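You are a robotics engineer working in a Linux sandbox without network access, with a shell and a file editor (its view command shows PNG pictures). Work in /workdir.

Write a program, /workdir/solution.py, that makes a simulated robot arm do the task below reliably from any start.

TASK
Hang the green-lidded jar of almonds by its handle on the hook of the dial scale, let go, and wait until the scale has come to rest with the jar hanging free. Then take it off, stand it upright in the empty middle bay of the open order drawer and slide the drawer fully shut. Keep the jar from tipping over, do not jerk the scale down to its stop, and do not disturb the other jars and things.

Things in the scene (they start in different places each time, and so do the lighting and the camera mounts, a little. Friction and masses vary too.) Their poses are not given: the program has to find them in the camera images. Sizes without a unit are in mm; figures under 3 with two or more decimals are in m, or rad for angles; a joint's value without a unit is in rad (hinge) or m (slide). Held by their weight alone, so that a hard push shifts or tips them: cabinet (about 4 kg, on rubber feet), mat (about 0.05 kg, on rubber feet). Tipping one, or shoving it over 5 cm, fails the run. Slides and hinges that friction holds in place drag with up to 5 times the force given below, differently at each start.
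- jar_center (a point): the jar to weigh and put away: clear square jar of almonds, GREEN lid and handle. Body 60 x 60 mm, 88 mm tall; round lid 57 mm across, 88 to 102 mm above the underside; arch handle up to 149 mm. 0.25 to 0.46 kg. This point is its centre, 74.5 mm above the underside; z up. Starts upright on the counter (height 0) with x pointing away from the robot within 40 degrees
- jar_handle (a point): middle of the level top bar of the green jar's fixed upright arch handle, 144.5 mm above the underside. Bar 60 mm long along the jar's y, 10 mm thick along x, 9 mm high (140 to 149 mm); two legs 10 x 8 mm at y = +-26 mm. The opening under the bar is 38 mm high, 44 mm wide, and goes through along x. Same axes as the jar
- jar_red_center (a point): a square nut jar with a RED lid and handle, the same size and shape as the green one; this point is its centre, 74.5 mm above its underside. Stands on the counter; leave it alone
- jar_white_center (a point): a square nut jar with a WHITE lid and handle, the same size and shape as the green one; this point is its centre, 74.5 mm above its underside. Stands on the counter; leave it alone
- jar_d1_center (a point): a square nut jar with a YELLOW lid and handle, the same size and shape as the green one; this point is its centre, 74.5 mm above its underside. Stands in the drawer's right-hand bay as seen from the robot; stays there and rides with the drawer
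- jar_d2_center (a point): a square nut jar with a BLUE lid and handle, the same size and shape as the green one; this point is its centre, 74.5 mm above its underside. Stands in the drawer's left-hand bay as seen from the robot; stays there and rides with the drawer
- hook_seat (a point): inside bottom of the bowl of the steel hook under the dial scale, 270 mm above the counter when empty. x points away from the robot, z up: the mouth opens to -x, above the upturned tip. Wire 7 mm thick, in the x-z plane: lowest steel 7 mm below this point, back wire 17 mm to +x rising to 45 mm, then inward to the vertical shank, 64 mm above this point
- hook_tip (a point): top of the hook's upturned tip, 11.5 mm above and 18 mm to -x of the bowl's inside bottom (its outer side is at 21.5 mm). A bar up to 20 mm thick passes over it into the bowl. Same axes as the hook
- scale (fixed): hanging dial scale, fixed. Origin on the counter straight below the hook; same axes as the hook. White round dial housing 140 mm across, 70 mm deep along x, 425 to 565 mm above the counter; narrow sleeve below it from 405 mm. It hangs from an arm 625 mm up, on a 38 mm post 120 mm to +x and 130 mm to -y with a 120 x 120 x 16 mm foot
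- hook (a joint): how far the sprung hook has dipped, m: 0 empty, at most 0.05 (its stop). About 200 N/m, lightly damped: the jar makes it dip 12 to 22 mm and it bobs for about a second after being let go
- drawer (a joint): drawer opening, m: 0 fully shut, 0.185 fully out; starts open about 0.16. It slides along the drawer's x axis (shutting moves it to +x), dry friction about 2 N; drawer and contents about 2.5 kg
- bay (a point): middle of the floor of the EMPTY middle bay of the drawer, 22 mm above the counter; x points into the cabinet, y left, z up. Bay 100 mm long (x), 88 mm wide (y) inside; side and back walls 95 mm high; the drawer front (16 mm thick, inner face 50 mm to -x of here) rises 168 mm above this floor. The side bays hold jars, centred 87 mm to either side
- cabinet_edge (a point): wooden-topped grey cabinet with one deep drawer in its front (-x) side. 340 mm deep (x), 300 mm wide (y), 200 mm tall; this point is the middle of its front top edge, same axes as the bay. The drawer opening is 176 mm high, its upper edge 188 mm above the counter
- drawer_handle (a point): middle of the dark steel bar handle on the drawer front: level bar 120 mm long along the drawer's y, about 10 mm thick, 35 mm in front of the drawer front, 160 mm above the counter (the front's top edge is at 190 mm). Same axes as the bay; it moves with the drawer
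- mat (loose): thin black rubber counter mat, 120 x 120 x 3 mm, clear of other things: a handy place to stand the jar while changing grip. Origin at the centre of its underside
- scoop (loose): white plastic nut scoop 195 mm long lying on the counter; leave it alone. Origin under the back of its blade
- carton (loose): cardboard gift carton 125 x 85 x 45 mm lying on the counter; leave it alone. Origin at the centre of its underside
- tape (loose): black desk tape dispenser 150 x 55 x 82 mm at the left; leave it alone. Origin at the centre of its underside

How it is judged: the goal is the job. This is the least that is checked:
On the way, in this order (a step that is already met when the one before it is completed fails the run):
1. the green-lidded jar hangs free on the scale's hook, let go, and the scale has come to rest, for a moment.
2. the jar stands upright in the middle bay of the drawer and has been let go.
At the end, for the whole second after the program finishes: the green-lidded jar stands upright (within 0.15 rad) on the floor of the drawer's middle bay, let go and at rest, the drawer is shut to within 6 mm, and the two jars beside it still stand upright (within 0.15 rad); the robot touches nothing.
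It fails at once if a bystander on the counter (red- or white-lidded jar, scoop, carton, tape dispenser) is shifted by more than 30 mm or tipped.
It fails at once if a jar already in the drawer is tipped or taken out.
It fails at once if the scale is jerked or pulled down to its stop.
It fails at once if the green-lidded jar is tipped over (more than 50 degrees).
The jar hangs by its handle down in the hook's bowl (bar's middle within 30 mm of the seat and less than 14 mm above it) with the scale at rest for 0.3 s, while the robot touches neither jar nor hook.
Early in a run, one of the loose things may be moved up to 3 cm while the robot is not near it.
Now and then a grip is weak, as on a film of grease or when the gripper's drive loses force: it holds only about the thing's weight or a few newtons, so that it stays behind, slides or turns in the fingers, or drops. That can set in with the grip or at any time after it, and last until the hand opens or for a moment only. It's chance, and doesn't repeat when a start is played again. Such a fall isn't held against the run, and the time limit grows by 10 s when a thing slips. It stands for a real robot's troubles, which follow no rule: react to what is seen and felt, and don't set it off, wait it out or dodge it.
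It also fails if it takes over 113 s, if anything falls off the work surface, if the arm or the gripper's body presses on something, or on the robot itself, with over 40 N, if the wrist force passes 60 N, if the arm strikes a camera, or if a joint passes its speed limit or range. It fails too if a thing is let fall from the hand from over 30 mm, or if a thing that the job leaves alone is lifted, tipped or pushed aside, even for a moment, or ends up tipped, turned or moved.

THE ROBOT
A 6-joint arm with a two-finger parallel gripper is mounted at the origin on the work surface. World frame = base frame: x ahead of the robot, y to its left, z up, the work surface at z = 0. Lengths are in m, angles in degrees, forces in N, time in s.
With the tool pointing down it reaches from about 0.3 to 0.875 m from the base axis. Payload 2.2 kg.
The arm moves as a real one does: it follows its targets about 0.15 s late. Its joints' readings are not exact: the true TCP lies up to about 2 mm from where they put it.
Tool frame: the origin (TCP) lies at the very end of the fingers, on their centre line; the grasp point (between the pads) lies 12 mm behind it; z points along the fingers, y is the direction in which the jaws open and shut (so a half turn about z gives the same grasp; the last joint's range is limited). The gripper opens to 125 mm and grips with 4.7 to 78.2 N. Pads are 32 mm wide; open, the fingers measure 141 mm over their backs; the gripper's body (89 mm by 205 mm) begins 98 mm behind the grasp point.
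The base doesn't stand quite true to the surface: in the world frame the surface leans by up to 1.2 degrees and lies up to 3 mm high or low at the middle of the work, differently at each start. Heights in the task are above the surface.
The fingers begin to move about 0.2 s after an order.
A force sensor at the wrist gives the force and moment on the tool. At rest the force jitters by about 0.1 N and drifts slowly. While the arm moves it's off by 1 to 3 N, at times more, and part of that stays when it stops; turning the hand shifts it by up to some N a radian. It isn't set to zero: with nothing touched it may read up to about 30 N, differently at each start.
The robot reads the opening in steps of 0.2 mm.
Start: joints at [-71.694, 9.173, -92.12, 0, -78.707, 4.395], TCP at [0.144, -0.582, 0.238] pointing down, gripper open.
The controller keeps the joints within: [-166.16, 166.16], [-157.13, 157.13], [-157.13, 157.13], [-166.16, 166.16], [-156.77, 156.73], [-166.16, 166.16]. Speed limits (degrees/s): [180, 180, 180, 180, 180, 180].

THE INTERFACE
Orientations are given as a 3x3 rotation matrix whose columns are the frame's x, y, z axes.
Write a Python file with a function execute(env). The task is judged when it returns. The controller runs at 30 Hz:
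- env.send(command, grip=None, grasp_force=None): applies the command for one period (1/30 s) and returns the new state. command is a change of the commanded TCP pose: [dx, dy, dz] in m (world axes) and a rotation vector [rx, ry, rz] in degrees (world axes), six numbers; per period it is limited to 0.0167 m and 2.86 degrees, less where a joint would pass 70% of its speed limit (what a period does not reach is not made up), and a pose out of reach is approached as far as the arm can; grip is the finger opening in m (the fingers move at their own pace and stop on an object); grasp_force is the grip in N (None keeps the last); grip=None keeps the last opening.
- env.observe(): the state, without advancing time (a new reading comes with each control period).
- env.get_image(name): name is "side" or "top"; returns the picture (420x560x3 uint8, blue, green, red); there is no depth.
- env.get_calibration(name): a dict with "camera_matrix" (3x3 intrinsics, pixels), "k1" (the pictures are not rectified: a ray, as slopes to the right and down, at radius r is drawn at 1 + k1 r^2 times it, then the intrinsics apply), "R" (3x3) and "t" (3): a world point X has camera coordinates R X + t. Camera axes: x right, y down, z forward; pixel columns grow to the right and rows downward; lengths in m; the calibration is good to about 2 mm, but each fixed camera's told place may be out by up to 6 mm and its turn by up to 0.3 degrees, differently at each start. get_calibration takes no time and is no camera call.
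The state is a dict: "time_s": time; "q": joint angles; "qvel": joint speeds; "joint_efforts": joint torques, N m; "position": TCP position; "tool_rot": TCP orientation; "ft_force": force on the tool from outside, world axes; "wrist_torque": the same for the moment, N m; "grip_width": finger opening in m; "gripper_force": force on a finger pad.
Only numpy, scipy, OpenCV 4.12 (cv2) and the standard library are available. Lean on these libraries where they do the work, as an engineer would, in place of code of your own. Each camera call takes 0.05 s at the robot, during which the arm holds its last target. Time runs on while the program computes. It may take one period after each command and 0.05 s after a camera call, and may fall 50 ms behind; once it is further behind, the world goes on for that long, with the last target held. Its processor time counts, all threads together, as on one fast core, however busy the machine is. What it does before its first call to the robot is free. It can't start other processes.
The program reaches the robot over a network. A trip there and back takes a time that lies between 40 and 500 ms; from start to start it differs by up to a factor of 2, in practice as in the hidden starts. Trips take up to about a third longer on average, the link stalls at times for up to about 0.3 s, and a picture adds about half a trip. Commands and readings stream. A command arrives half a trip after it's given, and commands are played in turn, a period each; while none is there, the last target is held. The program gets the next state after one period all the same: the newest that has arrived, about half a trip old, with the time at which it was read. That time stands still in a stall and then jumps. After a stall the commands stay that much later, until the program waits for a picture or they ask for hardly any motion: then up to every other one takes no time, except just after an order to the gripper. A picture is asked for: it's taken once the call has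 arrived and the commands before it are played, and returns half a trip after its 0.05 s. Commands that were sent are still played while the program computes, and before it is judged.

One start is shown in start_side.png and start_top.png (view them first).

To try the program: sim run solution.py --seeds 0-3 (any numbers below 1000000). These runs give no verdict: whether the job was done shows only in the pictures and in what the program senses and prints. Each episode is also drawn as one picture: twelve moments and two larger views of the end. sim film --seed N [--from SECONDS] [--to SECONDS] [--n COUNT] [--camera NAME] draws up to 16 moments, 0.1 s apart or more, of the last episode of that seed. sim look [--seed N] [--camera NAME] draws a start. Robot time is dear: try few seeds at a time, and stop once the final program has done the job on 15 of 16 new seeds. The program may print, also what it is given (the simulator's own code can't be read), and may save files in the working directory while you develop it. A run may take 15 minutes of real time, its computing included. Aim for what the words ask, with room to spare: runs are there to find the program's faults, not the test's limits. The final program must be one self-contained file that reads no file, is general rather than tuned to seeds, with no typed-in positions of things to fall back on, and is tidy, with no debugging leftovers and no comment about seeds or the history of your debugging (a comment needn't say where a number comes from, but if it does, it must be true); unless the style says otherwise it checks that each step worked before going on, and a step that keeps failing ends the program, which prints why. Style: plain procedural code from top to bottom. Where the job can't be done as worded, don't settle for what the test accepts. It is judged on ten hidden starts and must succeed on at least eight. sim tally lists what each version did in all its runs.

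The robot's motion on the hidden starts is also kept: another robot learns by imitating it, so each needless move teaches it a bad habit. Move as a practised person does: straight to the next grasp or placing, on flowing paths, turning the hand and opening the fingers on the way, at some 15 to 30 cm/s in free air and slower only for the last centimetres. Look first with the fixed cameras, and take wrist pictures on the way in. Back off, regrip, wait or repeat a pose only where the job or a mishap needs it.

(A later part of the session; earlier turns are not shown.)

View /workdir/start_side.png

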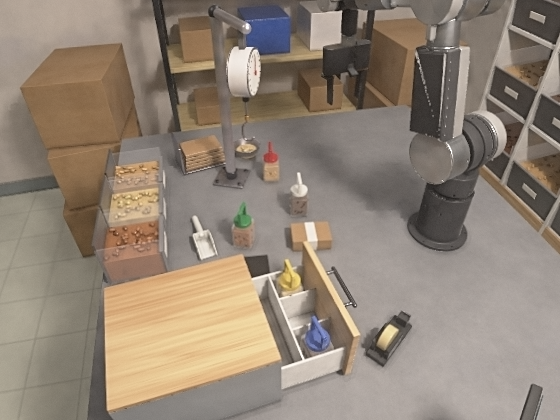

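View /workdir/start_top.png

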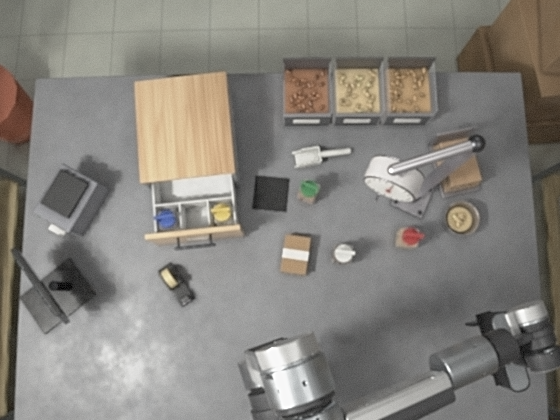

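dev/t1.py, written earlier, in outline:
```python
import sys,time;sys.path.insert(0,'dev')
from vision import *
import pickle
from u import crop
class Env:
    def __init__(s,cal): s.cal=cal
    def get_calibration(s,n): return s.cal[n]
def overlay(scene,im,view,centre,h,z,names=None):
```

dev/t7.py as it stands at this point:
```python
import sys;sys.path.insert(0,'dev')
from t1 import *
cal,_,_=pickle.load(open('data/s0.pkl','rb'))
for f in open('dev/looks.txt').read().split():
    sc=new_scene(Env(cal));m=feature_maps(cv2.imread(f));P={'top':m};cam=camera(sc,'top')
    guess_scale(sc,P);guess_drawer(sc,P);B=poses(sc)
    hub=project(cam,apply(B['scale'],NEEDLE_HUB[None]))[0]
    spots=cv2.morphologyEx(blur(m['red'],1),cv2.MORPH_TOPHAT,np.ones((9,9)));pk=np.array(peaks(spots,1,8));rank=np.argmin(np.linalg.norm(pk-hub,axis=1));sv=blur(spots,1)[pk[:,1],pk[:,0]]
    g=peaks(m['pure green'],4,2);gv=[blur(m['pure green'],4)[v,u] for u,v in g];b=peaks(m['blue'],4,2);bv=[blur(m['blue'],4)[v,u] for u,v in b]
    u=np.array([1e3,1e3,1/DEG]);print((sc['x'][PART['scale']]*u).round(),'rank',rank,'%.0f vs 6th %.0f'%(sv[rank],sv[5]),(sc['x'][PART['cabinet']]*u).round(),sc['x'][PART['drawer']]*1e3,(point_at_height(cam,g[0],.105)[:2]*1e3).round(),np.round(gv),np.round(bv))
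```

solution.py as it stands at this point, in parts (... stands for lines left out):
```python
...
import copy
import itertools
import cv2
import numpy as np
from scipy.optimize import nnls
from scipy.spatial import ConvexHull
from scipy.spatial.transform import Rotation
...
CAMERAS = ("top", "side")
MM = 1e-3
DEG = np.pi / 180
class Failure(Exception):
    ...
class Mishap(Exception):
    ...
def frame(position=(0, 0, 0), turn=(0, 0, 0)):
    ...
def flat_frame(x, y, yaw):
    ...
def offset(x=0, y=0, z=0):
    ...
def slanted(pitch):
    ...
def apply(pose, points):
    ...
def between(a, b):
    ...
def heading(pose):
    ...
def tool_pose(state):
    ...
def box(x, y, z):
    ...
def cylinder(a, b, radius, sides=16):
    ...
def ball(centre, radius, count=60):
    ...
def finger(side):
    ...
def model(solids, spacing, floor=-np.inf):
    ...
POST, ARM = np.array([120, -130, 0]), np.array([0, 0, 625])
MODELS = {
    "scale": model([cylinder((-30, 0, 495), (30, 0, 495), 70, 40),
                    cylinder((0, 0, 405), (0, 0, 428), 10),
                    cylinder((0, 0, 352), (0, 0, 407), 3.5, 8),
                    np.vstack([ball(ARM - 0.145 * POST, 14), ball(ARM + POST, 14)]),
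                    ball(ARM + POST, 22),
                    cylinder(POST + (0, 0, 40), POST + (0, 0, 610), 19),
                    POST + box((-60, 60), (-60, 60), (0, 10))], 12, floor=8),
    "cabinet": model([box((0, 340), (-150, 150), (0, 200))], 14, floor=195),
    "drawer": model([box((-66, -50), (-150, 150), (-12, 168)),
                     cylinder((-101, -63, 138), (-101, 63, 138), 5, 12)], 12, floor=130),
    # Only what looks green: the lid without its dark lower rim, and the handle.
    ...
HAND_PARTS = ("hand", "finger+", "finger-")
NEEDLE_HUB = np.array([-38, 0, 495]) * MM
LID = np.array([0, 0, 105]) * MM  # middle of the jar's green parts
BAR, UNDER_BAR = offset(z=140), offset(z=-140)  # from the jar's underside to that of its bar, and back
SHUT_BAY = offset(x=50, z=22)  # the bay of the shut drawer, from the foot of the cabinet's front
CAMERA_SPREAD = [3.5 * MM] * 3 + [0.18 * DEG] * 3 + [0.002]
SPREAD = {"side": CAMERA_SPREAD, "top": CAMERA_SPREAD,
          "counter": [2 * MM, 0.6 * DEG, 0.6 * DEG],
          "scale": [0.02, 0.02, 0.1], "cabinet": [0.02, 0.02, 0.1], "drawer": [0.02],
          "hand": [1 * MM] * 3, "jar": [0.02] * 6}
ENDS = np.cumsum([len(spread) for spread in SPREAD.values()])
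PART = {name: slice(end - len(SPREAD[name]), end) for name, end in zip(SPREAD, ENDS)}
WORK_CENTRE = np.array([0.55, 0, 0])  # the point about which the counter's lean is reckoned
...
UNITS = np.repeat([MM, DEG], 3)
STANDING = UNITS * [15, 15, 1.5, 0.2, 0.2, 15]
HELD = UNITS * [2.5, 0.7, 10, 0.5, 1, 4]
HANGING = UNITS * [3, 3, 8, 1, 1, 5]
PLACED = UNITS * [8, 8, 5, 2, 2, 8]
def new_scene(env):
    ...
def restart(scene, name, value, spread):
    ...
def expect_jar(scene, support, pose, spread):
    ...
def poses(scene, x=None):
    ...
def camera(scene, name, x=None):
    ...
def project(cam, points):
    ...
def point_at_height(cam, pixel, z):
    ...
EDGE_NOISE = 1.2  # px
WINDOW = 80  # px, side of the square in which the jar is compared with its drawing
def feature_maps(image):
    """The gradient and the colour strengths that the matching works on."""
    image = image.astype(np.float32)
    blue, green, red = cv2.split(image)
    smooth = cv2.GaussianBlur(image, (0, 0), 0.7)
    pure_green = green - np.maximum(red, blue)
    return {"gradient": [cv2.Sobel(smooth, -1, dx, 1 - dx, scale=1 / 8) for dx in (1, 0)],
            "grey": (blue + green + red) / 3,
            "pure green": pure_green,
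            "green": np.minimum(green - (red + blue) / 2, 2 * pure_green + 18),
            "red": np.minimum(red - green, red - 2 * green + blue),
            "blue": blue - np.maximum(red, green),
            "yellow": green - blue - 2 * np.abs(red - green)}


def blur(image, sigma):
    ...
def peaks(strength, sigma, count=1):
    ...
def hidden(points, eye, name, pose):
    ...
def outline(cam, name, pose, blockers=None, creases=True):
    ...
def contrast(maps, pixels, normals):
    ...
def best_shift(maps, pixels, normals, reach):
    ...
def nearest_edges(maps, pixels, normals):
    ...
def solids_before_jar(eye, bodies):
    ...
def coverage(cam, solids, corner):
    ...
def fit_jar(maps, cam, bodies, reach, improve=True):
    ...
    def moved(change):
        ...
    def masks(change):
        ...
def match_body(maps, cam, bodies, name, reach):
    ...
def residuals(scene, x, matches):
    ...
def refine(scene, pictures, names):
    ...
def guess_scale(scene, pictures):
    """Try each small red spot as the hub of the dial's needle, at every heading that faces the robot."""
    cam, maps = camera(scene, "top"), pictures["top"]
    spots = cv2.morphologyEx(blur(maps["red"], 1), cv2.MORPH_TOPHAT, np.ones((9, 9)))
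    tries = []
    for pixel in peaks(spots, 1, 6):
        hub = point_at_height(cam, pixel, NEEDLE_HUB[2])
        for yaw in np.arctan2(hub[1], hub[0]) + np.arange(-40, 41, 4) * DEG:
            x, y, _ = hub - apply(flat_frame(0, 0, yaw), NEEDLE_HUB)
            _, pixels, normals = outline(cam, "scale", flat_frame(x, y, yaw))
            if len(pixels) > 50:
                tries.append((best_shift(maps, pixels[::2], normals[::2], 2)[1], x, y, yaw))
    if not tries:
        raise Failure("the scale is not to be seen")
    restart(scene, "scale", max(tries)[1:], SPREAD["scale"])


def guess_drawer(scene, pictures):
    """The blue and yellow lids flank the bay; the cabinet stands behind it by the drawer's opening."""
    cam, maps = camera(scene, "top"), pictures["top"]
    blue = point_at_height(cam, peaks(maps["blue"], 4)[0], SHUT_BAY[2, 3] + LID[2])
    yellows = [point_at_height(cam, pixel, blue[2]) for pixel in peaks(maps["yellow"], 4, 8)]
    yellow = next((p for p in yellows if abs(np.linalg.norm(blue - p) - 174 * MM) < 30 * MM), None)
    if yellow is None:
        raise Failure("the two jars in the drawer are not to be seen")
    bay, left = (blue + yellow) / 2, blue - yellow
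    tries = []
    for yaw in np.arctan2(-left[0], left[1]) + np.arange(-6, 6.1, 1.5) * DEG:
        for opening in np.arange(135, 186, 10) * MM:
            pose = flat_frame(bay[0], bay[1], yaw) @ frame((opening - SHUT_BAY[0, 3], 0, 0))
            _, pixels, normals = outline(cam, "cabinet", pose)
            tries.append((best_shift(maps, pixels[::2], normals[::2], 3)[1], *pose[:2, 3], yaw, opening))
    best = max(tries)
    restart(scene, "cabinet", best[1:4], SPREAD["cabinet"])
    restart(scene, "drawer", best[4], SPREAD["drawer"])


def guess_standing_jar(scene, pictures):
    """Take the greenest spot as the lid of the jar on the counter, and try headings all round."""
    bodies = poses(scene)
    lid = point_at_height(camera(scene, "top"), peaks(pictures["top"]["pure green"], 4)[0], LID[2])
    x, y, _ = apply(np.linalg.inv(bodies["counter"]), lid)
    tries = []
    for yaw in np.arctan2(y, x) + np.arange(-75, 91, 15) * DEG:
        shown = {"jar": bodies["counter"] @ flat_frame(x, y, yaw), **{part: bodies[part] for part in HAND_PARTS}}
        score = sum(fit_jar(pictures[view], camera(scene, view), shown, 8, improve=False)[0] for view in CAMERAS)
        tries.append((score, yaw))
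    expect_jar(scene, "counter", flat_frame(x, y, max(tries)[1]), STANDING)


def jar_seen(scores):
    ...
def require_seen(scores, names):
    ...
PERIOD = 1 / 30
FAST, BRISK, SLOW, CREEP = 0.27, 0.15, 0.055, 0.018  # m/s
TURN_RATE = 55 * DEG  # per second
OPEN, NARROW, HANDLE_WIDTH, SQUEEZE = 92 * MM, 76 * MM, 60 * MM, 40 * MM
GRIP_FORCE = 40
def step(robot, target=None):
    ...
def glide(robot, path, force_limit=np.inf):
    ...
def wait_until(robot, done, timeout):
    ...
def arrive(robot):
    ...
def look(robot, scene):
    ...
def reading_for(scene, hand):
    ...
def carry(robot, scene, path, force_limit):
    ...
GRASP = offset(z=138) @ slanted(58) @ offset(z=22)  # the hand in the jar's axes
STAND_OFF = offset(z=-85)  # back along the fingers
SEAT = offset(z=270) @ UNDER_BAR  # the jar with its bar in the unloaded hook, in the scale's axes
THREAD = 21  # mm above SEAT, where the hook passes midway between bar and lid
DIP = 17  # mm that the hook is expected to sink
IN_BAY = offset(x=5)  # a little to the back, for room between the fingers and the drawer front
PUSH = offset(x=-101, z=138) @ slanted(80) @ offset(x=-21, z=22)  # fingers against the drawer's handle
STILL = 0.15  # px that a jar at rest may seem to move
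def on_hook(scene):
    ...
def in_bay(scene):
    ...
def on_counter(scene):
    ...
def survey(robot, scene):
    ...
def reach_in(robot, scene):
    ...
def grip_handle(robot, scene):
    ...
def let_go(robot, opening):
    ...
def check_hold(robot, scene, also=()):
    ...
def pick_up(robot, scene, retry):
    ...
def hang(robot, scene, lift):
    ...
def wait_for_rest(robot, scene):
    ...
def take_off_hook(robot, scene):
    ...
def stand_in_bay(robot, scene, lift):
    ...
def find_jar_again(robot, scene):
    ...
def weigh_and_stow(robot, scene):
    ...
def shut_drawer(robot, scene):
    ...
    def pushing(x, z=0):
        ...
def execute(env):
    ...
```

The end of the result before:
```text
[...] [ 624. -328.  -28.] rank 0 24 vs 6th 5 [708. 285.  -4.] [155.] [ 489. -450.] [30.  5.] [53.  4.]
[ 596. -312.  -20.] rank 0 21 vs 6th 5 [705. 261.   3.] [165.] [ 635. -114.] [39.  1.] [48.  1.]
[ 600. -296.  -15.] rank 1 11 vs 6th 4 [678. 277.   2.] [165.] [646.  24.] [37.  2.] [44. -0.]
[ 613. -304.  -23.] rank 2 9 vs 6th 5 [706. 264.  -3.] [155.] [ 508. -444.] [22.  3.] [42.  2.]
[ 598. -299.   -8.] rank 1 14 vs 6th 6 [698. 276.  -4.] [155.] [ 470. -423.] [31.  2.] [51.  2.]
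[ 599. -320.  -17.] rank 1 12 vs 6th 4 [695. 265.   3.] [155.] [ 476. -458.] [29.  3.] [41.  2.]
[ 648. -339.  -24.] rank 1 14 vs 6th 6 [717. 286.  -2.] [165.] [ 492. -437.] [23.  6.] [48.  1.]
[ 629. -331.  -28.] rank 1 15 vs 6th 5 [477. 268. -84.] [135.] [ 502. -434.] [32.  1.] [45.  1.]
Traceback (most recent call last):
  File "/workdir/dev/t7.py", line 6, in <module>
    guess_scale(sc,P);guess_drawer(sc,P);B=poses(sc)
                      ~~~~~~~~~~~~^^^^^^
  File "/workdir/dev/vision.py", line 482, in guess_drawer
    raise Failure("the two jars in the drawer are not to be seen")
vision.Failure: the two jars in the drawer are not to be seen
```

```bash
cd /workdir; cat > dev/t8.py <<'E'
import sys;sys.path.insert(0,'dev')
from t1 import *
F=open('dev/looks.txt').read().split();R=[]
for i in (26,27,2,15):
    im=cv2.imread(F[i]);m=feature_maps(im);f=lambda a,k:cv2.cvtColor(np.clip(a*k+60,0,255).astype('u1'),8)
    b=peaks(m['blue'],4)[0];print(im[b[1],b[0]],im[b[1],b[0]+54],[im[v,u] for u,v in peaks(m['yellow'],4,5)])
    R.append(np.hstack([im,f(m['yellow'],2),f(m['red'],5)])[40:340])
cv2.imwrite('dev/a.png',np.vstack(R))
E
python3 dev/t8.py
```

View /workdir/dev/a.png

```text
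[157 101  83] [117 176 205] [array([152, 187, 202], dtype=uint8), array([135, 200, 229], dtype=uint8), array([181, 220, 234], dtype=uint8), array([142, 146, 146], dtype=uint8), array([148, 152, 151], dtype=uint8)]
[133  86  72] [108 168 192] [array([144, 156, 156], dtype=uint8), array([152, 164, 165], dtype=uint8), array([149, 161, 162], dtype=uint8), array([138, 150, 151], dtype=uint8), array([147, 159, 160], dtype=uint8)]
[132  87  73] [104 170 180] [array([ 79, 142, 152], dtype=uint8), array([139, 173, 186], dtype=uint8), array([161, 166, 165], dtype=uint8), array([155, 160, 160], dtype=uint8), array([147, 152, 152], dtype=uint8)]
[139  93  79] [103 168 183] [array([ 91, 157, 172], dtype=uint8), array([133, 144, 144], dtype=uint8), array([127, 138, 137], dtype=uint8), array([151, 162, 161], dtype=uint8), array([124, 134, 134], dtype=uint8)]
```

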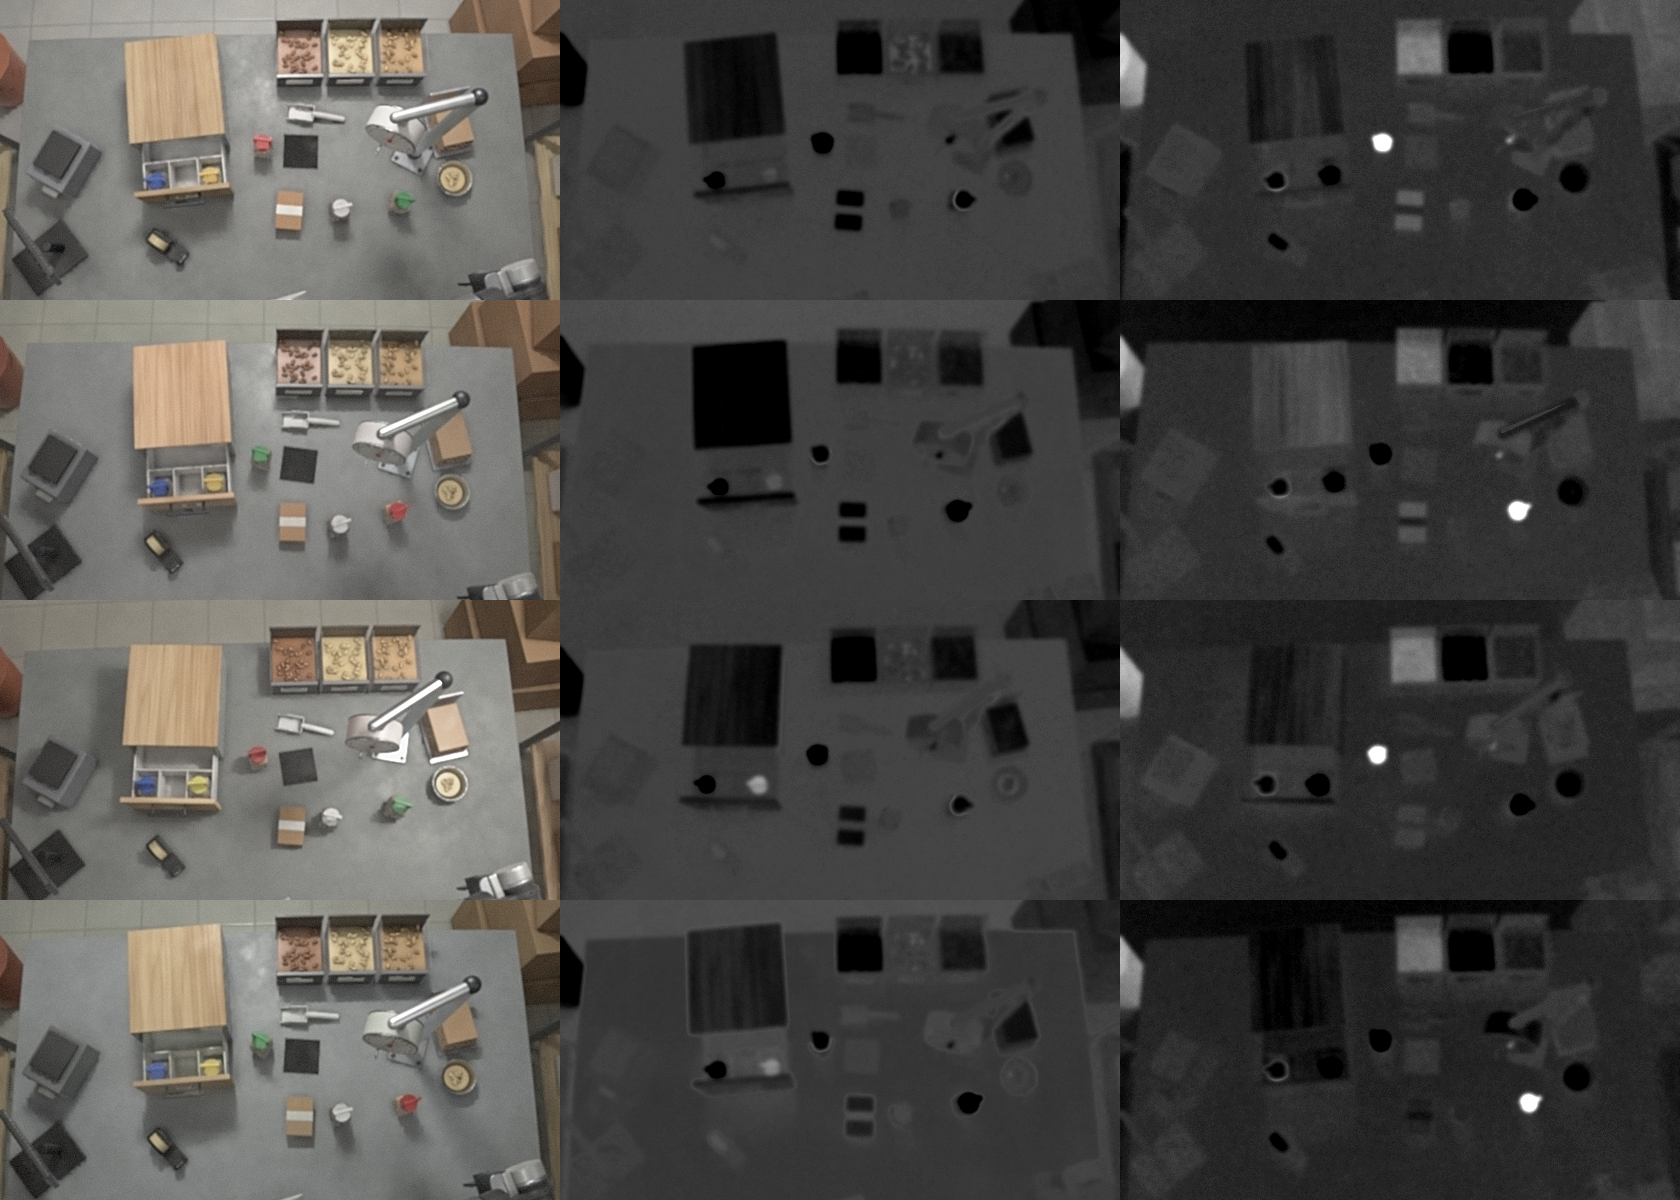

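```bash
cd /workdir; export OMP_NUM_THREADS=1 OPENBLAS_NUM_THREADS=1; python3 - <<'E'
s=open('solution.py').read()
s=s.replace('green - blue - 2 * np.abs(red - green)}','green - blue - 0.7 * np.abs(red - green)}')
a=s.index('    yellows = [');b=s.index('    bay, left =')
s=s[:a]+'''    around = [frame(blue, (0, 0, turn * DEG)) @ offset(y=-174) for turn in range(-40, 41, 5)]
    ring = np.zeros_like(maps["yellow"])
    cv2.polylines(ring, [project(cam, np.array(around)[:, :3, 3]).astype(np.int32)], False, 1, thickness=28)
    yellow = point_at_height(cam, peaks(maps["yellow"] * ring, 4)[0], blue[2])
'''+s[b:]
a=s.index('    spots = cv2.morphologyEx');b=s.index('def guess_drawer')
s=s[:a]+'''    redness = blur(maps["red"], 1)
    broad = cv2.morphologyEx(redness, cv2.MORPH_OPEN, np.ones((11, 11)))
    tries = [(0.0, 0, 0, 0)]
    for pixel in peaks((redness - broad) * (cv2.dilate(broad, np.ones((11, 11))) < 14), 1, 25):
        hub = point_at_height(cam, pixel, NEEDLE_HUB[2])
        for yaw in np.arctan2(hub[1], hub[0]) + np.arange(-40, 41, 3) * DEG:
            x, y, _ = hub - apply(flat_frame(0, 0, yaw), NEEDLE_HUB)
            _, pixels, normals = outline(cam, "scale", flat_frame(x, y, yaw))
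            if len(pixels) > 150:
                tries.append((best_shift(maps, pixels[::2], normals[::2], 3)[1], x, y, yaw))
        if max(tries)[0] > 0.36:
            break
    restart(scene, "scale", max(tries)[1:], SPREAD["scale"])


'''+s[b:]
open('solution.py','w').write(s)
open('dev/vision.py','w').write(s.replace('''        if max(tries)[0] > 0.36:
            break''','''        scene.setdefault('per',[]).append(max(tries)[0]);scene.setdefault('best',[]).append(max(tries));tries=[(0.,0,0,0)]
    tries=scene['best']'''))
E
cat > dev/t7.py <<'E'
import sys;sys.path.insert(0,'dev')
from t1 import *
cal,_,_=pickle.load(open('data/s0.pkl','rb'))
for f in open('dev/looks.txt').read().split():
    sc=new_scene(Env(cal));m=feature_maps(cv2.imread(f));P={'top':m};cam=camera(sc,'top')
    guess_scale(sc,P);guess_drawer(sc,P);B=poses(sc);p=np.array(sc['per']);k=p.argmax()
    g=peaks(m['pure green'],4,2);gv=[blur(m['pure green'],4)[v,u] for u,v in g]
    u=np.array([1e3,1e3,1/DEG]);print((sc['x'][PART['scale']]*u).round(),'rank',k,'%.2f vs %.2f'%(p[k],np.sort(p)[-2]),(sc['x'][PART['cabinet']]*u).round(),sc['x'][PART['drawer']]*1e3,(point_at_height(cam,g[0],.105)[:2]*1e3).round(),np.round(gv))
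E
python3 dev/t7.py
```

```text
[ 618. -294.   -7.] rank 0 0.42 vs 0.36 [689. 318.  -4.] [155.] [ 493. -414.] [27.  1.]
[ 603. -319.  -23.] rank 0 0.48 vs 0.37 [724. 256.   0.] [155.] [686.   1.] [35.  1.]
[ 618. -278.   -8.] rank 2 0.49 vs 0.37 [670. 300.  -2.] [165.] [ 486. -421.] [26.  1.]
[ 656. -320.  -24.] rank 0 0.46 vs 0.39 [690. 264.   4.] [145.] [ 658. -102.] [39.  1.]
[ 626. -328.  -23.] rank 0 0.46 vs 0.36 [707. 310.  -5.] [155.] [670.  31.] [31.  0.]
[ 605. -346.  -22.] rank 0 0.44 vs 0.34 [709. 286.  -2.] [165.] [ 655. -131.] [33.  3.]
[ 605. -325.  -12.] rank 0 0.41 vs 0.37 [699. 254.   1.] [165.] [ 642. -127.] [32.  2.]
[ 603. -290.  -24.] rank 0 0.45 vs 0.34 [708. 279.   2.] [155.] [ 499. -405.] [35.  2.]
[ 572. -310.  -27.] rank 0 0.43 vs 0.36 [699. 278.  -4.] [165.] [ 632. -143.] [27.  2.]
[ 598. -304.  -11.] rank 0 0.46 vs 0.34 [702. 309.  -4.] [155.] [ 464. -419.] [23. -0.]
[ 613. -338.  -21.] rank 0 0.53 vs 0.35 [707. 259.   0.] [165.] [ 473. -449.] [23.  1.]
[ 601. -317.  -20.] rank 0 0.48 vs 0.42 [663. 267.   3.] [165.] [663.  27.] [34.  3.]
[ 637. -294.  -29.] rank 0 0.44 vs 0.28 [689. 310.  -7.] [155.] [690.  24.] [33.  2.]
[ 592. -341.  -11.] rank 0 0.44 vs 0.32 [669. 238.   1.] [155.] [ 460. -451.] [33.  3.]
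[ 599. -343.  -14.] rank 1 0.41 vs 0.33 [714. 250.   1.] [155.] [ 476. -439.] [32.  2.]
[ 620. -324.  -14.] rank 1 0.42 vs 0.36 [708. 273.   4.] [155.] [700.  24.] [33.  3.]
[ 649. -345.   -9.] rank 0 0.40 vs 0.35 [674. 285.   6.] [155.] [ 483. -440.] [20.  2.]
[ 620. -311.  -16.] rank 0 0.54 vs 0.47 [694. 265.  -1.] [165.] [650.   8.] [42.  3.]
[ 629. -334.  -18.] rank 0 0.45 vs 0.38 [715. 287.  -2.] [165.] [ 495. -456.] [33.  5.]
[ 624. -329.  -29.] rank 0 0.50 vs 0.39 [707. 286.  -4.] [155.] [ 489. -450.] [30.  5.]
[ 597. -310.  -17.] rank 0 0.45 vs 0.34 [693. 259.   2.] [155.] [ 635. -114.] [39.  1.]
[ 600. -295.  -13.] rank 0 0.40 vs 0.37 [678. 277.   2.] [165.] [646.  24.] [37.  2.]
[ 613. -306.  -25.] rank 0 0.38 vs 0.30 [706. 264.  -3.] [155.] [ 508. -444.] [22.  3.]
[ 598. -299.   -8.] rank 0 0.45 vs 0.33 [698. 276.  -4.] [155.] [ 470. -423.] [31.  2.]
[ 599. -319.  -15.] rank 0 0.48 vs 0.45 [703. 263.   2.] [165.] [ 476. -458.] [29.  3.]
[ 649. -339.  -23.] rank 0 0.40 vs 0.35 [715. 287.  -2.] [165.] [ 492. -437.] [23.  6.]
[ 630. -329.  -26.] rank 0 0.46 vs 0.38 [688. 282.   6.] [165.] [ 502. -434.] [32.  1.]
[ 594. -297.  -16.] rank 1 0.45 vs 0.40 [668. 264.   4.] [165.] [656.  24.] [31.  2.]
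[ 634. -332.   -6.] rank 0 0.43 vs 0.39 [705. 291.  -2.] [145.] [676.  21.] [39.  3.]
[ 610. -312.  -11.] rank 0 0.49 vs 0.39 [669. 235.   6.] [165.] [649.  -8.] [32.  5.]
[ 578. -280.  -21.] rank 0 0.41 vs 0.32 [678. 269.  -2.] [165.] [ 625. -105.] [36.  2.]
[ 605. -320.   -9.] rank 0 0.44 vs 0.37 [716. 280.  -5.] [155.] [679.   2.] [23.  1.]
[ 630. -319.  -14.] rank 0 0.42 vs 0.36 [655. 272.   5.] [165.] [ 463. -442.] [37.  1.]
[ 605. -340.  -13.] rank 0 0.41 vs 0.33 [686. 253.   1.] [165.] [ 467. -455.] [31.  1.]
[ 605. -300.  -24.] rank 2 0.49 vs 0.44 [703. 279.   3.] [155.] [ 480. -414.] [30.  3.]
[ 631. -326.   -8.] rank 0 0.40 vs 0.35 [682. 261.   6.] [165.] [ 629. -121.] [31.  0.]
[ 625. -314.  -13.] rank 0 0.43 vs 0.36 [690. 274.  -1.] [155.] [ 492. -427.] [27.  2.]
[ 630. -343.  -15.] rank 0 0.47 vs 0.39 [719. 254.   3.] [165.] [ 508. -454.] [40.  2.]
[ 611. -298.  -21.] rank 1 0.38 vs 0.30 [698. 289.   6.] [165.] [ 496. -408.] [21.  1.]
[ 622. -334.  -18.] rank 0 0.44 vs 0.39 [697. 291.  -6.] [165.] [ 652. -124.] [37.  2.]
[ 607. -310.  -28.] rank 0 0.42 vs 0.37 [697. 311.  -3.] [155.] [ 476. -423.] [30.  1.]
[ 620. -330.  -23.] rank 0 0.45 vs 0.36 [694. 286.  -5.] [165.] [ 470. -465.] [29.  1.]
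[ 628. -314.  -13.] rank 0 0.42 vs 0.35 [675. 246.   5.] [155.] [670.  11.] [39.  2.]
[ 632. -334.  -17.] rank 1 0.46 vs 0.43 [684. 274.   2.] [155.] [ 492. -450.] [22.  3.]
[ 581. -291.   -5.] rank 0 0.43 vs 0.35 [678. 293.  -3.] [155.] [ 473. -420.] [21.  1.]
[ 601. -347.  -17.] rank 0 0.44 vs 0.39 [679. 274.  -6.] [155.] [643.  18.] [43.  5.]
[ 607. -297.  -16.] rank 1 0.38 vs 0.30 [686. 293.  -3.] [155.] [ 638. -118.] [29.  4.]
[ 581. -349.  -29.] rank 0 0.55 vs 0.43 [697. 275.   2.] [165.] [ 473. -442.] [31.  1.]
[ 595. -323.   -7.] rank 0 0.50 vs 0.41 [668. 274.   2.] [155.] [640.  24.] [37.  2.]
[ 620. -351.  -13.] rank 2 0.50 vs 0.42 [684. 246.   2.] [165.] [ 483. -443.] [25.  1.]
[ 619. -331.  -21.] rank 0 0.47 vs 0.38 [681. 305.  -3.] [155.] [676.  21.] [37.  1.]
[ 589. -339.  -17.] rank 0 0.39 vs 0.34 [700. 251.  -1.] [165.] [ 454. -422.] [30.  3.]
[ 646. -342.   -9.] rank 0 0.47 vs 0.44 [691. 262.   2.] [165.] [ 505. -450.] [38.  3.]
[ 618. -325.  -23.] rank 0 0.45 vs 0.39 [716. 268.   3.] [165.] [ 467. -423.] [27.  5.]
[ 599. -337.  -16.] rank 0 0.47 vs 0.35 [686. 308.  -4.] [165.] [645. -98.] [43.  4.]
[ 575. -319.  -10.] rank 4 0.47 vs 0.35 [662. 300.   0.] [155.] [ 451. -422.] [29.  1.]
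[ 629. -341.  -21.] rank 0 0.50 vs 0.43 [663. 257.  -3.] [165.] [ 635. -140.] [22.  2.]
[ 623. -296.  -12.] rank 0 0.41 vs 0.35 [669. 311.  -5.] [155.] [666.  21.] [37.  2.]
[ 585. -300.  -25.] rank 0 0.44 vs 0.35 [702. 287.   1.] [165.] [ 619. -124.] [29.  3.]
[ 599. -326.  -15.] rank 0 0.48 vs 0.39 [687. 271.  -3.] [165.] [663.   8.] [39.  1.]
```

```bash
cd /workdir; export OMP_NUM_THREADS=1 OPENBLAS_NUM_THREADS=1; python3 - <<'E'
s=open('solution.py').read()
a=s.index('    tries = [(0.0, 0, 0, 0)]');b=s.index('def guess_drawer')
s=s[:a]+'''    spots = (redness - broad) * (cv2.dilate(broad, np.ones((11, 11))) < 14)

    def score(view, place, reach):
        _, pixels, normals = outline(camera(scene, view), "scale", flat_frame(*place))
        return best_shift(pictures[view], pixels[::2], normals[::2], reach)[1] if len(pixels) > 150 else 0.0

    candidates = []
    for pixel in peaks(spots, 1, 10):
        hub = point_at_height(cam, pixel, NEEDLE_HUB[2])
        places = [(*(hub - apply(flat_frame(0, 0, yaw), NEEDLE_HUB))[:2], yaw)
                  for yaw in np.arctan2(hub[1], hub[0]) + np.arange(-40, 41, 4) * DEG]
        candidates.append(max(places, key=lambda place: score("top", place, 2)))
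    best = max(candidates, key=lambda place: score("top", place, 3) + score("side", place, 6))
    restart(scene, "scale", best, SPREAD["scale"])


'''+s[b:]
open('solution.py','w').write(s)
open('dev/vision.py','w').write(s.replace('    restart(scene, "scale", best','    scene["m"]=sorted(score("top", p, 3) + score("side", p, 6) for p in candidates)[-2:]\n    restart(scene, "scale", best'))
E
python3 - <<'E'
import sys;sys.path.insert(0,'dev')
from t1 import *
np.set_printoptions(precision=2)
for k in range(16):
    sc,im,r,t,x0=start(k);print(k,np.array(sc['m']),sc['x'][PART['scale']]*[1e3,1e3,57.3],np.array(r['scale']),t)
E
cp solution.py dev/vision.py; mkdir -p data/old; mv data/run_* data/old; cat solution.py dev/wrap.py > dev/run.py; sim run dev/run.py --seeds 5-10
```

```text
0 [0.59 0.99] [ 581.04 -296.46  -11.17] [0.51 0.58] [0.33 0.04 0.12 0.28]
1 [0.63 0.96] [ 617.09 -310.97  -28.1 ] [0.52 0.56] [0.27 0.04 0.1  0.26]
2 [0.69 0.95] [ 621.55 -310.84   -8.98] [0.52 0.58] [0.3  0.04 0.11 0.26]
3 [0.55 0.86] [ 607.92 -294.71  -24.88] [0.51 0.57] [0.34 0.04 0.11 0.27]
4 [0.72 0.95] [ 615.84 -284.63   -8.71] [0.53 0.56] [0.3  0.04 0.09 0.21]
5 [0.68 1.01] [ 628.05 -286.03  -22.55] [0.48 0.61] [0.22 0.03 0.08 0.2 ]
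6 [0.57 0.94] [ 631.14 -291.24  -29.78] [0.47 0.58] [0.24 0.03 0.11 0.21]
7 [0.7 1. ] [ 602.76 -307.74   -8.45] [0.52 0.58] [0.25 0.03 0.1  0.28]
8 [0.65 0.99] [ 589.56 -294.41  -25.96] [0.53 0.57] [0.28 0.04 0.11 0.27]
9 [0.63 1.01] [ 626.37 -279.81  -23.68] [0.52 0.56] [0.29 0.04 0.11 0.27]
10 [0.57 0.89] [ 618.47 -284.81  -28.62] [0.43 0.55] [0.26 0.04 0.11 0.27]
11 [0.72 0.95] [ 591.64 -325.34  -15.29] [0.56 0.56] [0.31 0.04 0.11 0.26]
12 [0.67 1.11] [ 593.49 -305.33  -20.79] [0.66 0.66] [0.3  0.04 0.11 0.27]
13 [0.52 0.89] [ 604.68 -290.4   -19.65] [0.48 0.54] [0.3  0.04 0.11 0.28]
14 [0.58 1.03] [ 616.9  -310.67  -25.98] [0.62 0.57] [0.26 0.04 0.12 0.27]
15 [0.7  1.04] [ 624.15 -328.71  -22.5 ] [0.63 0.58] [0.25 0.03 0.08 0.23]
seed 5: ran (33.87 s, 1.42 s of it while the program computed)
  peaks (forces smoothed over 0.04 s; joint_speed as a share of its limit): {'wrist_N': 8.28, 'joint_speed': 0.31}
  printed:
      0.6 pregrasp scale 0.48 0.61 cabinet 0.70 0.72 drawer 0.66 0.74 jar 0.99 1.00 [2.7, 1.5, 1.0, -0.0, 0.0, 0.2]
      5.9 pregrasp hand 0.57 0.64 jar 0.98 0.99 [-6.3, -3.0, 1.1, -0.0, -0.0, 9.9]
      11.3 hold hand 0.61 0.58 jar 0.99 0.98 scale 0.47 0.60 [0.3, 0.0, -2.1, 0.0, -0.7, 1.1]
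      15.0 other cabinet 0.70 0.71 drawer 0.67 0.74 open 150.5
      16.9 hanging hand 0.60 0.61 jar 0.98 0.99 [0.2, -0.9, -0.4, 0.1, -0.2, 1.6]
    The jar hangs free and the scale is at rest.
      23.2 hold hand 0.60 0.63 jar 0.97 0.96 [-1.0, -0.1, 1.8, -0.0, -0.1, 1.5]
      26.3 placed hand 0.59 0.63 jar 0.99 0.98 [-0.7, 1.6, 2.4, -0.1, -0.2, 0.5]
    The jar stands in the middle bay.
      32.4 other drawer 0.50 0.72 open -0.3
    The drawer is shut.
    key 20050 held widths/forces [(60, 40)]
seed 6: ran (32.2 s, 1.38 s of it while the program computed)
  peaks (forces smoothed over 0.04 s; joint_speed as a share of its limit): {'wrist_N': 9.5, 'joint_speed': 0.3}
  printed:
      0.6 pregrasp scale 0.48 0.58 cabinet 0.64 0.81 drawer 0.57 0.76 jar 0.99 0.99 [1.8, 2.1, -0.4, -0.0, -0.0, 1.0]
      3.9 pregrasp hand 0.60 0.64 jar 0.99 0.99 [2.5, 2.0, 0.2, 0.0, 0.0, 0.4]
      8.8 hold hand 0.63 0.69 jar 0.99 0.94 scale 0.46 0.60 [17.0, 0.2, 3.8, 0.0, -1.0, 2.8]
      12.5 other cabinet 0.64 0.81 drawer 0.56 0.71 open 169.5
      14.3 hanging hand 0.64 0.66 jar 0.98 0.97 [1.0, 0.0, 6.6, 0.1, -0.3, -3.8]
    The jar hangs free and the scale is at rest.
      21.4 hold hand 0.55 0.65 jar 0.99 0.97 [0.4, -0.5, 1.1, -0.1, 0.0, 0.5]
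      24.5 placed hand 0.46 0.62 jar 0.99 0.97 [0.7, 1.1, 1.2, 0.3, -0.1, 0.7]
    The jar stands in the middle bay.
      30.7 other drawer 0.52 0.65 open -0.5
    The drawer is shut.
    key 42291 held widths/forces [(59, 40), (60, 40)]
seed 7: ran (33.26 s, 1.78 s of it while the program computed)
  peaks (forces smoothed over 0.04 s; joint_speed as a share of its limit): {'wrist_N': 14.74, 'joint_speed': 0.35}
  printed:
      0.5 pregrasp scale 0.51 0.57 cabinet 0.67 0.74 drawer 0.55 0.61 jar 1.00 1.00 [-0.2, 2.2, 0.3, -0.0, 0.0, 8.8]
      6.1 pregrasp hand 0.57 0.62 jar 1.00 1.00 [0.5, 2.1, 0.3, 0.0, -0.0, -16.6]
      11.4 hold hand 0.56 0.59 jar 0.99 0.98 scale 0.54 0.57 [0.8, 0.2, -1.7, 0.0, -0.3, 2.3]
      14.9 other cabinet 0.67 0.72 drawer 0.56 0.60 open 156.3
      16.7 hanging hand 0.57 0.60 jar 0.99 0.96 [0.7, -1.7, 2.5, -0.1, -0.2, -1.8]
    The jar hangs free and the scale is at rest.
      22.9 hold hand 0.53 0.67 jar 0.99 0.99 [-1.1, 0.0, 1.9, 0.0, 0.0, 0.8]
      25.9 placed hand 0.55 0.64 jar 0.99 0.99 [0.2, 0.8, 2.3, 0.4, -0.4, -1.3]
    The jar stands in the middle bay.
      31.8 other drawer 0.53 0.66 open -0.0
    The drawer is shut.
    key 22618 held widths/forces [(60, 40)]
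seed 8: ran (34.14 s, 1.39 s of it while the program computed)
  peaks (forces smoothed over 0.04 s; joint_speed as a share of its limit): {'wrist_N': 10.91, 'joint_speed': 0.27}
  printed:
      0.7 pregrasp scale 0.53 0.58 cabinet 0.65 0.79 drawer 0.58 0.70 jar 1.00 1.00 [0.1, -1.1, 0.1, -0.0, -0.0, 8.3]
      5.7 pregrasp hand 0.60 0.69 jar 0.99 0.99 [1.4, 8.2, 0.1, 0.0, 0.0, -5.5]
      10.8 hold hand 0.60 0.63 jar 0.99 0.94 scale 0.52 0.57 [-1.7, 0.3, -0.5, 0.1, -0.5, -1.1]
      14.6 other cabinet 0.65 0.76 drawer 0.55 0.69 open 167.4
      16.9 hanging hand 0.62 0.61 jar 0.98 0.98 [-1.3, -0.2, -0.2, 0.1, -0.2, 2.0]
    The jar hangs free and the scale is at rest.
      23.2 hold hand 0.52 0.61 jar 0.98 0.97 [0.6, -0.1, -1.6, -0.0, -0.3, 0.2]
      26.5 placed hand 0.51 0.60 jar 0.99 0.98 [-0.1, 0.9, 1.2, 0.1, -0.2, 0.1]
    The jar stands in the middle bay.
      32.7 other drawer 0.51 0.66 open -0.8
    The drawer is shut.
    key 54289 held widths/forces [(60, 40)]
seed 9: ran (38.86 s, 1.72 s of it while the program computed)
  peaks (forces smoothed over 0.04 s; joint_speed as a share of its limit): {'wrist_N': 7.91, 'joint_speed': 0.27}
  printed:
      0.4 pregrasp scale 0.52 0.56 cabinet 0.68 0.70 drawer 0.68 0.72 jar 0.99 0.99 [-2.2, 1.1, 1.1, -0.0, 0.0, 3.3]
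      5.7 pregrasp hand 0.54 0.62 jar 0.99 0.99 [0.0, -1.2, 1.0, -0.0, 0.0, -12.2]
    Mishap: the jar has slipped out of the fingers.
      10.8 hanging jar 0.00 0.00 [0.0, 0.0, 0.0, 0.0, 0.0, 0.0]
      10.8 placed jar 0.00 0.00 [0.0, 0.0, 0.0, 0.0, 0.0, 0.0]
      10.8 pregrasp jar 0.99 0.99 [-2.3, 0.3, 1.1, -0.0, -0.0, -29.6]
      12.7 pregrasp hand 0.57 0.58 jar 0.99 0.99 [3.5, -2.7, 0.8, -0.0, 0.0, -28.5]
      17.7 hold hand 0.62 0.59 jar 0.99 0.97 scale 0.49 0.54 [-1.0, -0.1, -4.2, 0.0, -0.6, 0.3]
      21.1 other cabinet 0.69 0.70 drawer 0.69 0.73 open 163.6
      22.8 hanging hand 0.63 0.60 jar 0.99 0.98 [-0.1, -0.5, 2.1, 0.1, -0.3, -0.1]
    The jar hangs free and the scale is at rest.
      28.6 hold hand 0.61 0.61 jar 0.97 0.96 [-0.1, 0.3, 1.3, 0.1, 0.2, -0.3]
      31.5 placed hand 0.54 0.57 jar 0.99 0.99 [-0.5, 1.0, 2.6, 0.4, -0.0, -0.0]
    The jar stands in the middle bay.
      37.4 other drawer 0.64 0.69 open -0.8
    The drawer is shut.
    key 8109 held widths/forces [(49, 0), (59, 15), (60, 5), (60, 10), (60, 15), (60, 20), (60, 30), (60, 40)]
seed 10: ran (30.02 s, 1.11 s of it while the program computed)
  peaks (forces smoothed over 0.04 s; joint_speed as a share of its limit): {'wrist_N': 11.35, 'joint_speed': 0.35}
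  printed:
      0.4 pregrasp scale 0.43 0.55 cabinet 0.63 0.75 drawer 0.54 0.72 jar 0.99 0.99 [-2.1, 0.5, 0.1, 0.0, 0.0, 5.7]
      3.9 pregrasp hand 0.54 0.57 jar 0.99 0.99 [4.4, -1.9, 0.4, 0.0, -0.0, -8.3]
      8.5 hold hand 0.58 0.59 jar 0.99 0.97 scale 0.44 0.55 [10.7, -0.1, 2.1, -0.0, -0.8, 5.8]
      11.8 other cabinet 0.64 0.75 drawer 0.55 0.73 open 160.3
      13.4 hanging hand 0.69 0.61 jar 0.99 0.99 [-1.1, 0.6, 0.7, 0.2, -0.3, -6.9]
    The jar hangs free and the scale is at rest.
      19.9 hold hand 0.57 0.63 jar 0.98 0.96 [0.1, -0.5, 1.0, -0.1, -0.2, 1.4]
      22.8 placed hand 0.52 0.57 jar 0.98 0.98 [-0.7, -0.2, 0.2, 0.3, -0.1, 0.5]
    The jar stands in the middle bay.
      28.6 other drawer 0.51 0.61 open -0.5
    The drawer is shut.
    key 47401 held widths/forces [(60, 10), (60, 25), (60, 40)]
seed 5 drawn, picture: /workdir/pics/film_30_5.png
seed 6 drawn, picture: /workdir/pics/film_30_6.png
seed 7 drawn, picture: /workdir/pics/film_30_7.png
seed 8 drawn, picture: /workdir/pics/film_30_8.png
seed 9 drawn, picture: /workdir/pics/film_30_9.png
seed 10 drawn, picture: /workdir/pics/film_30_10.png
6 run
```

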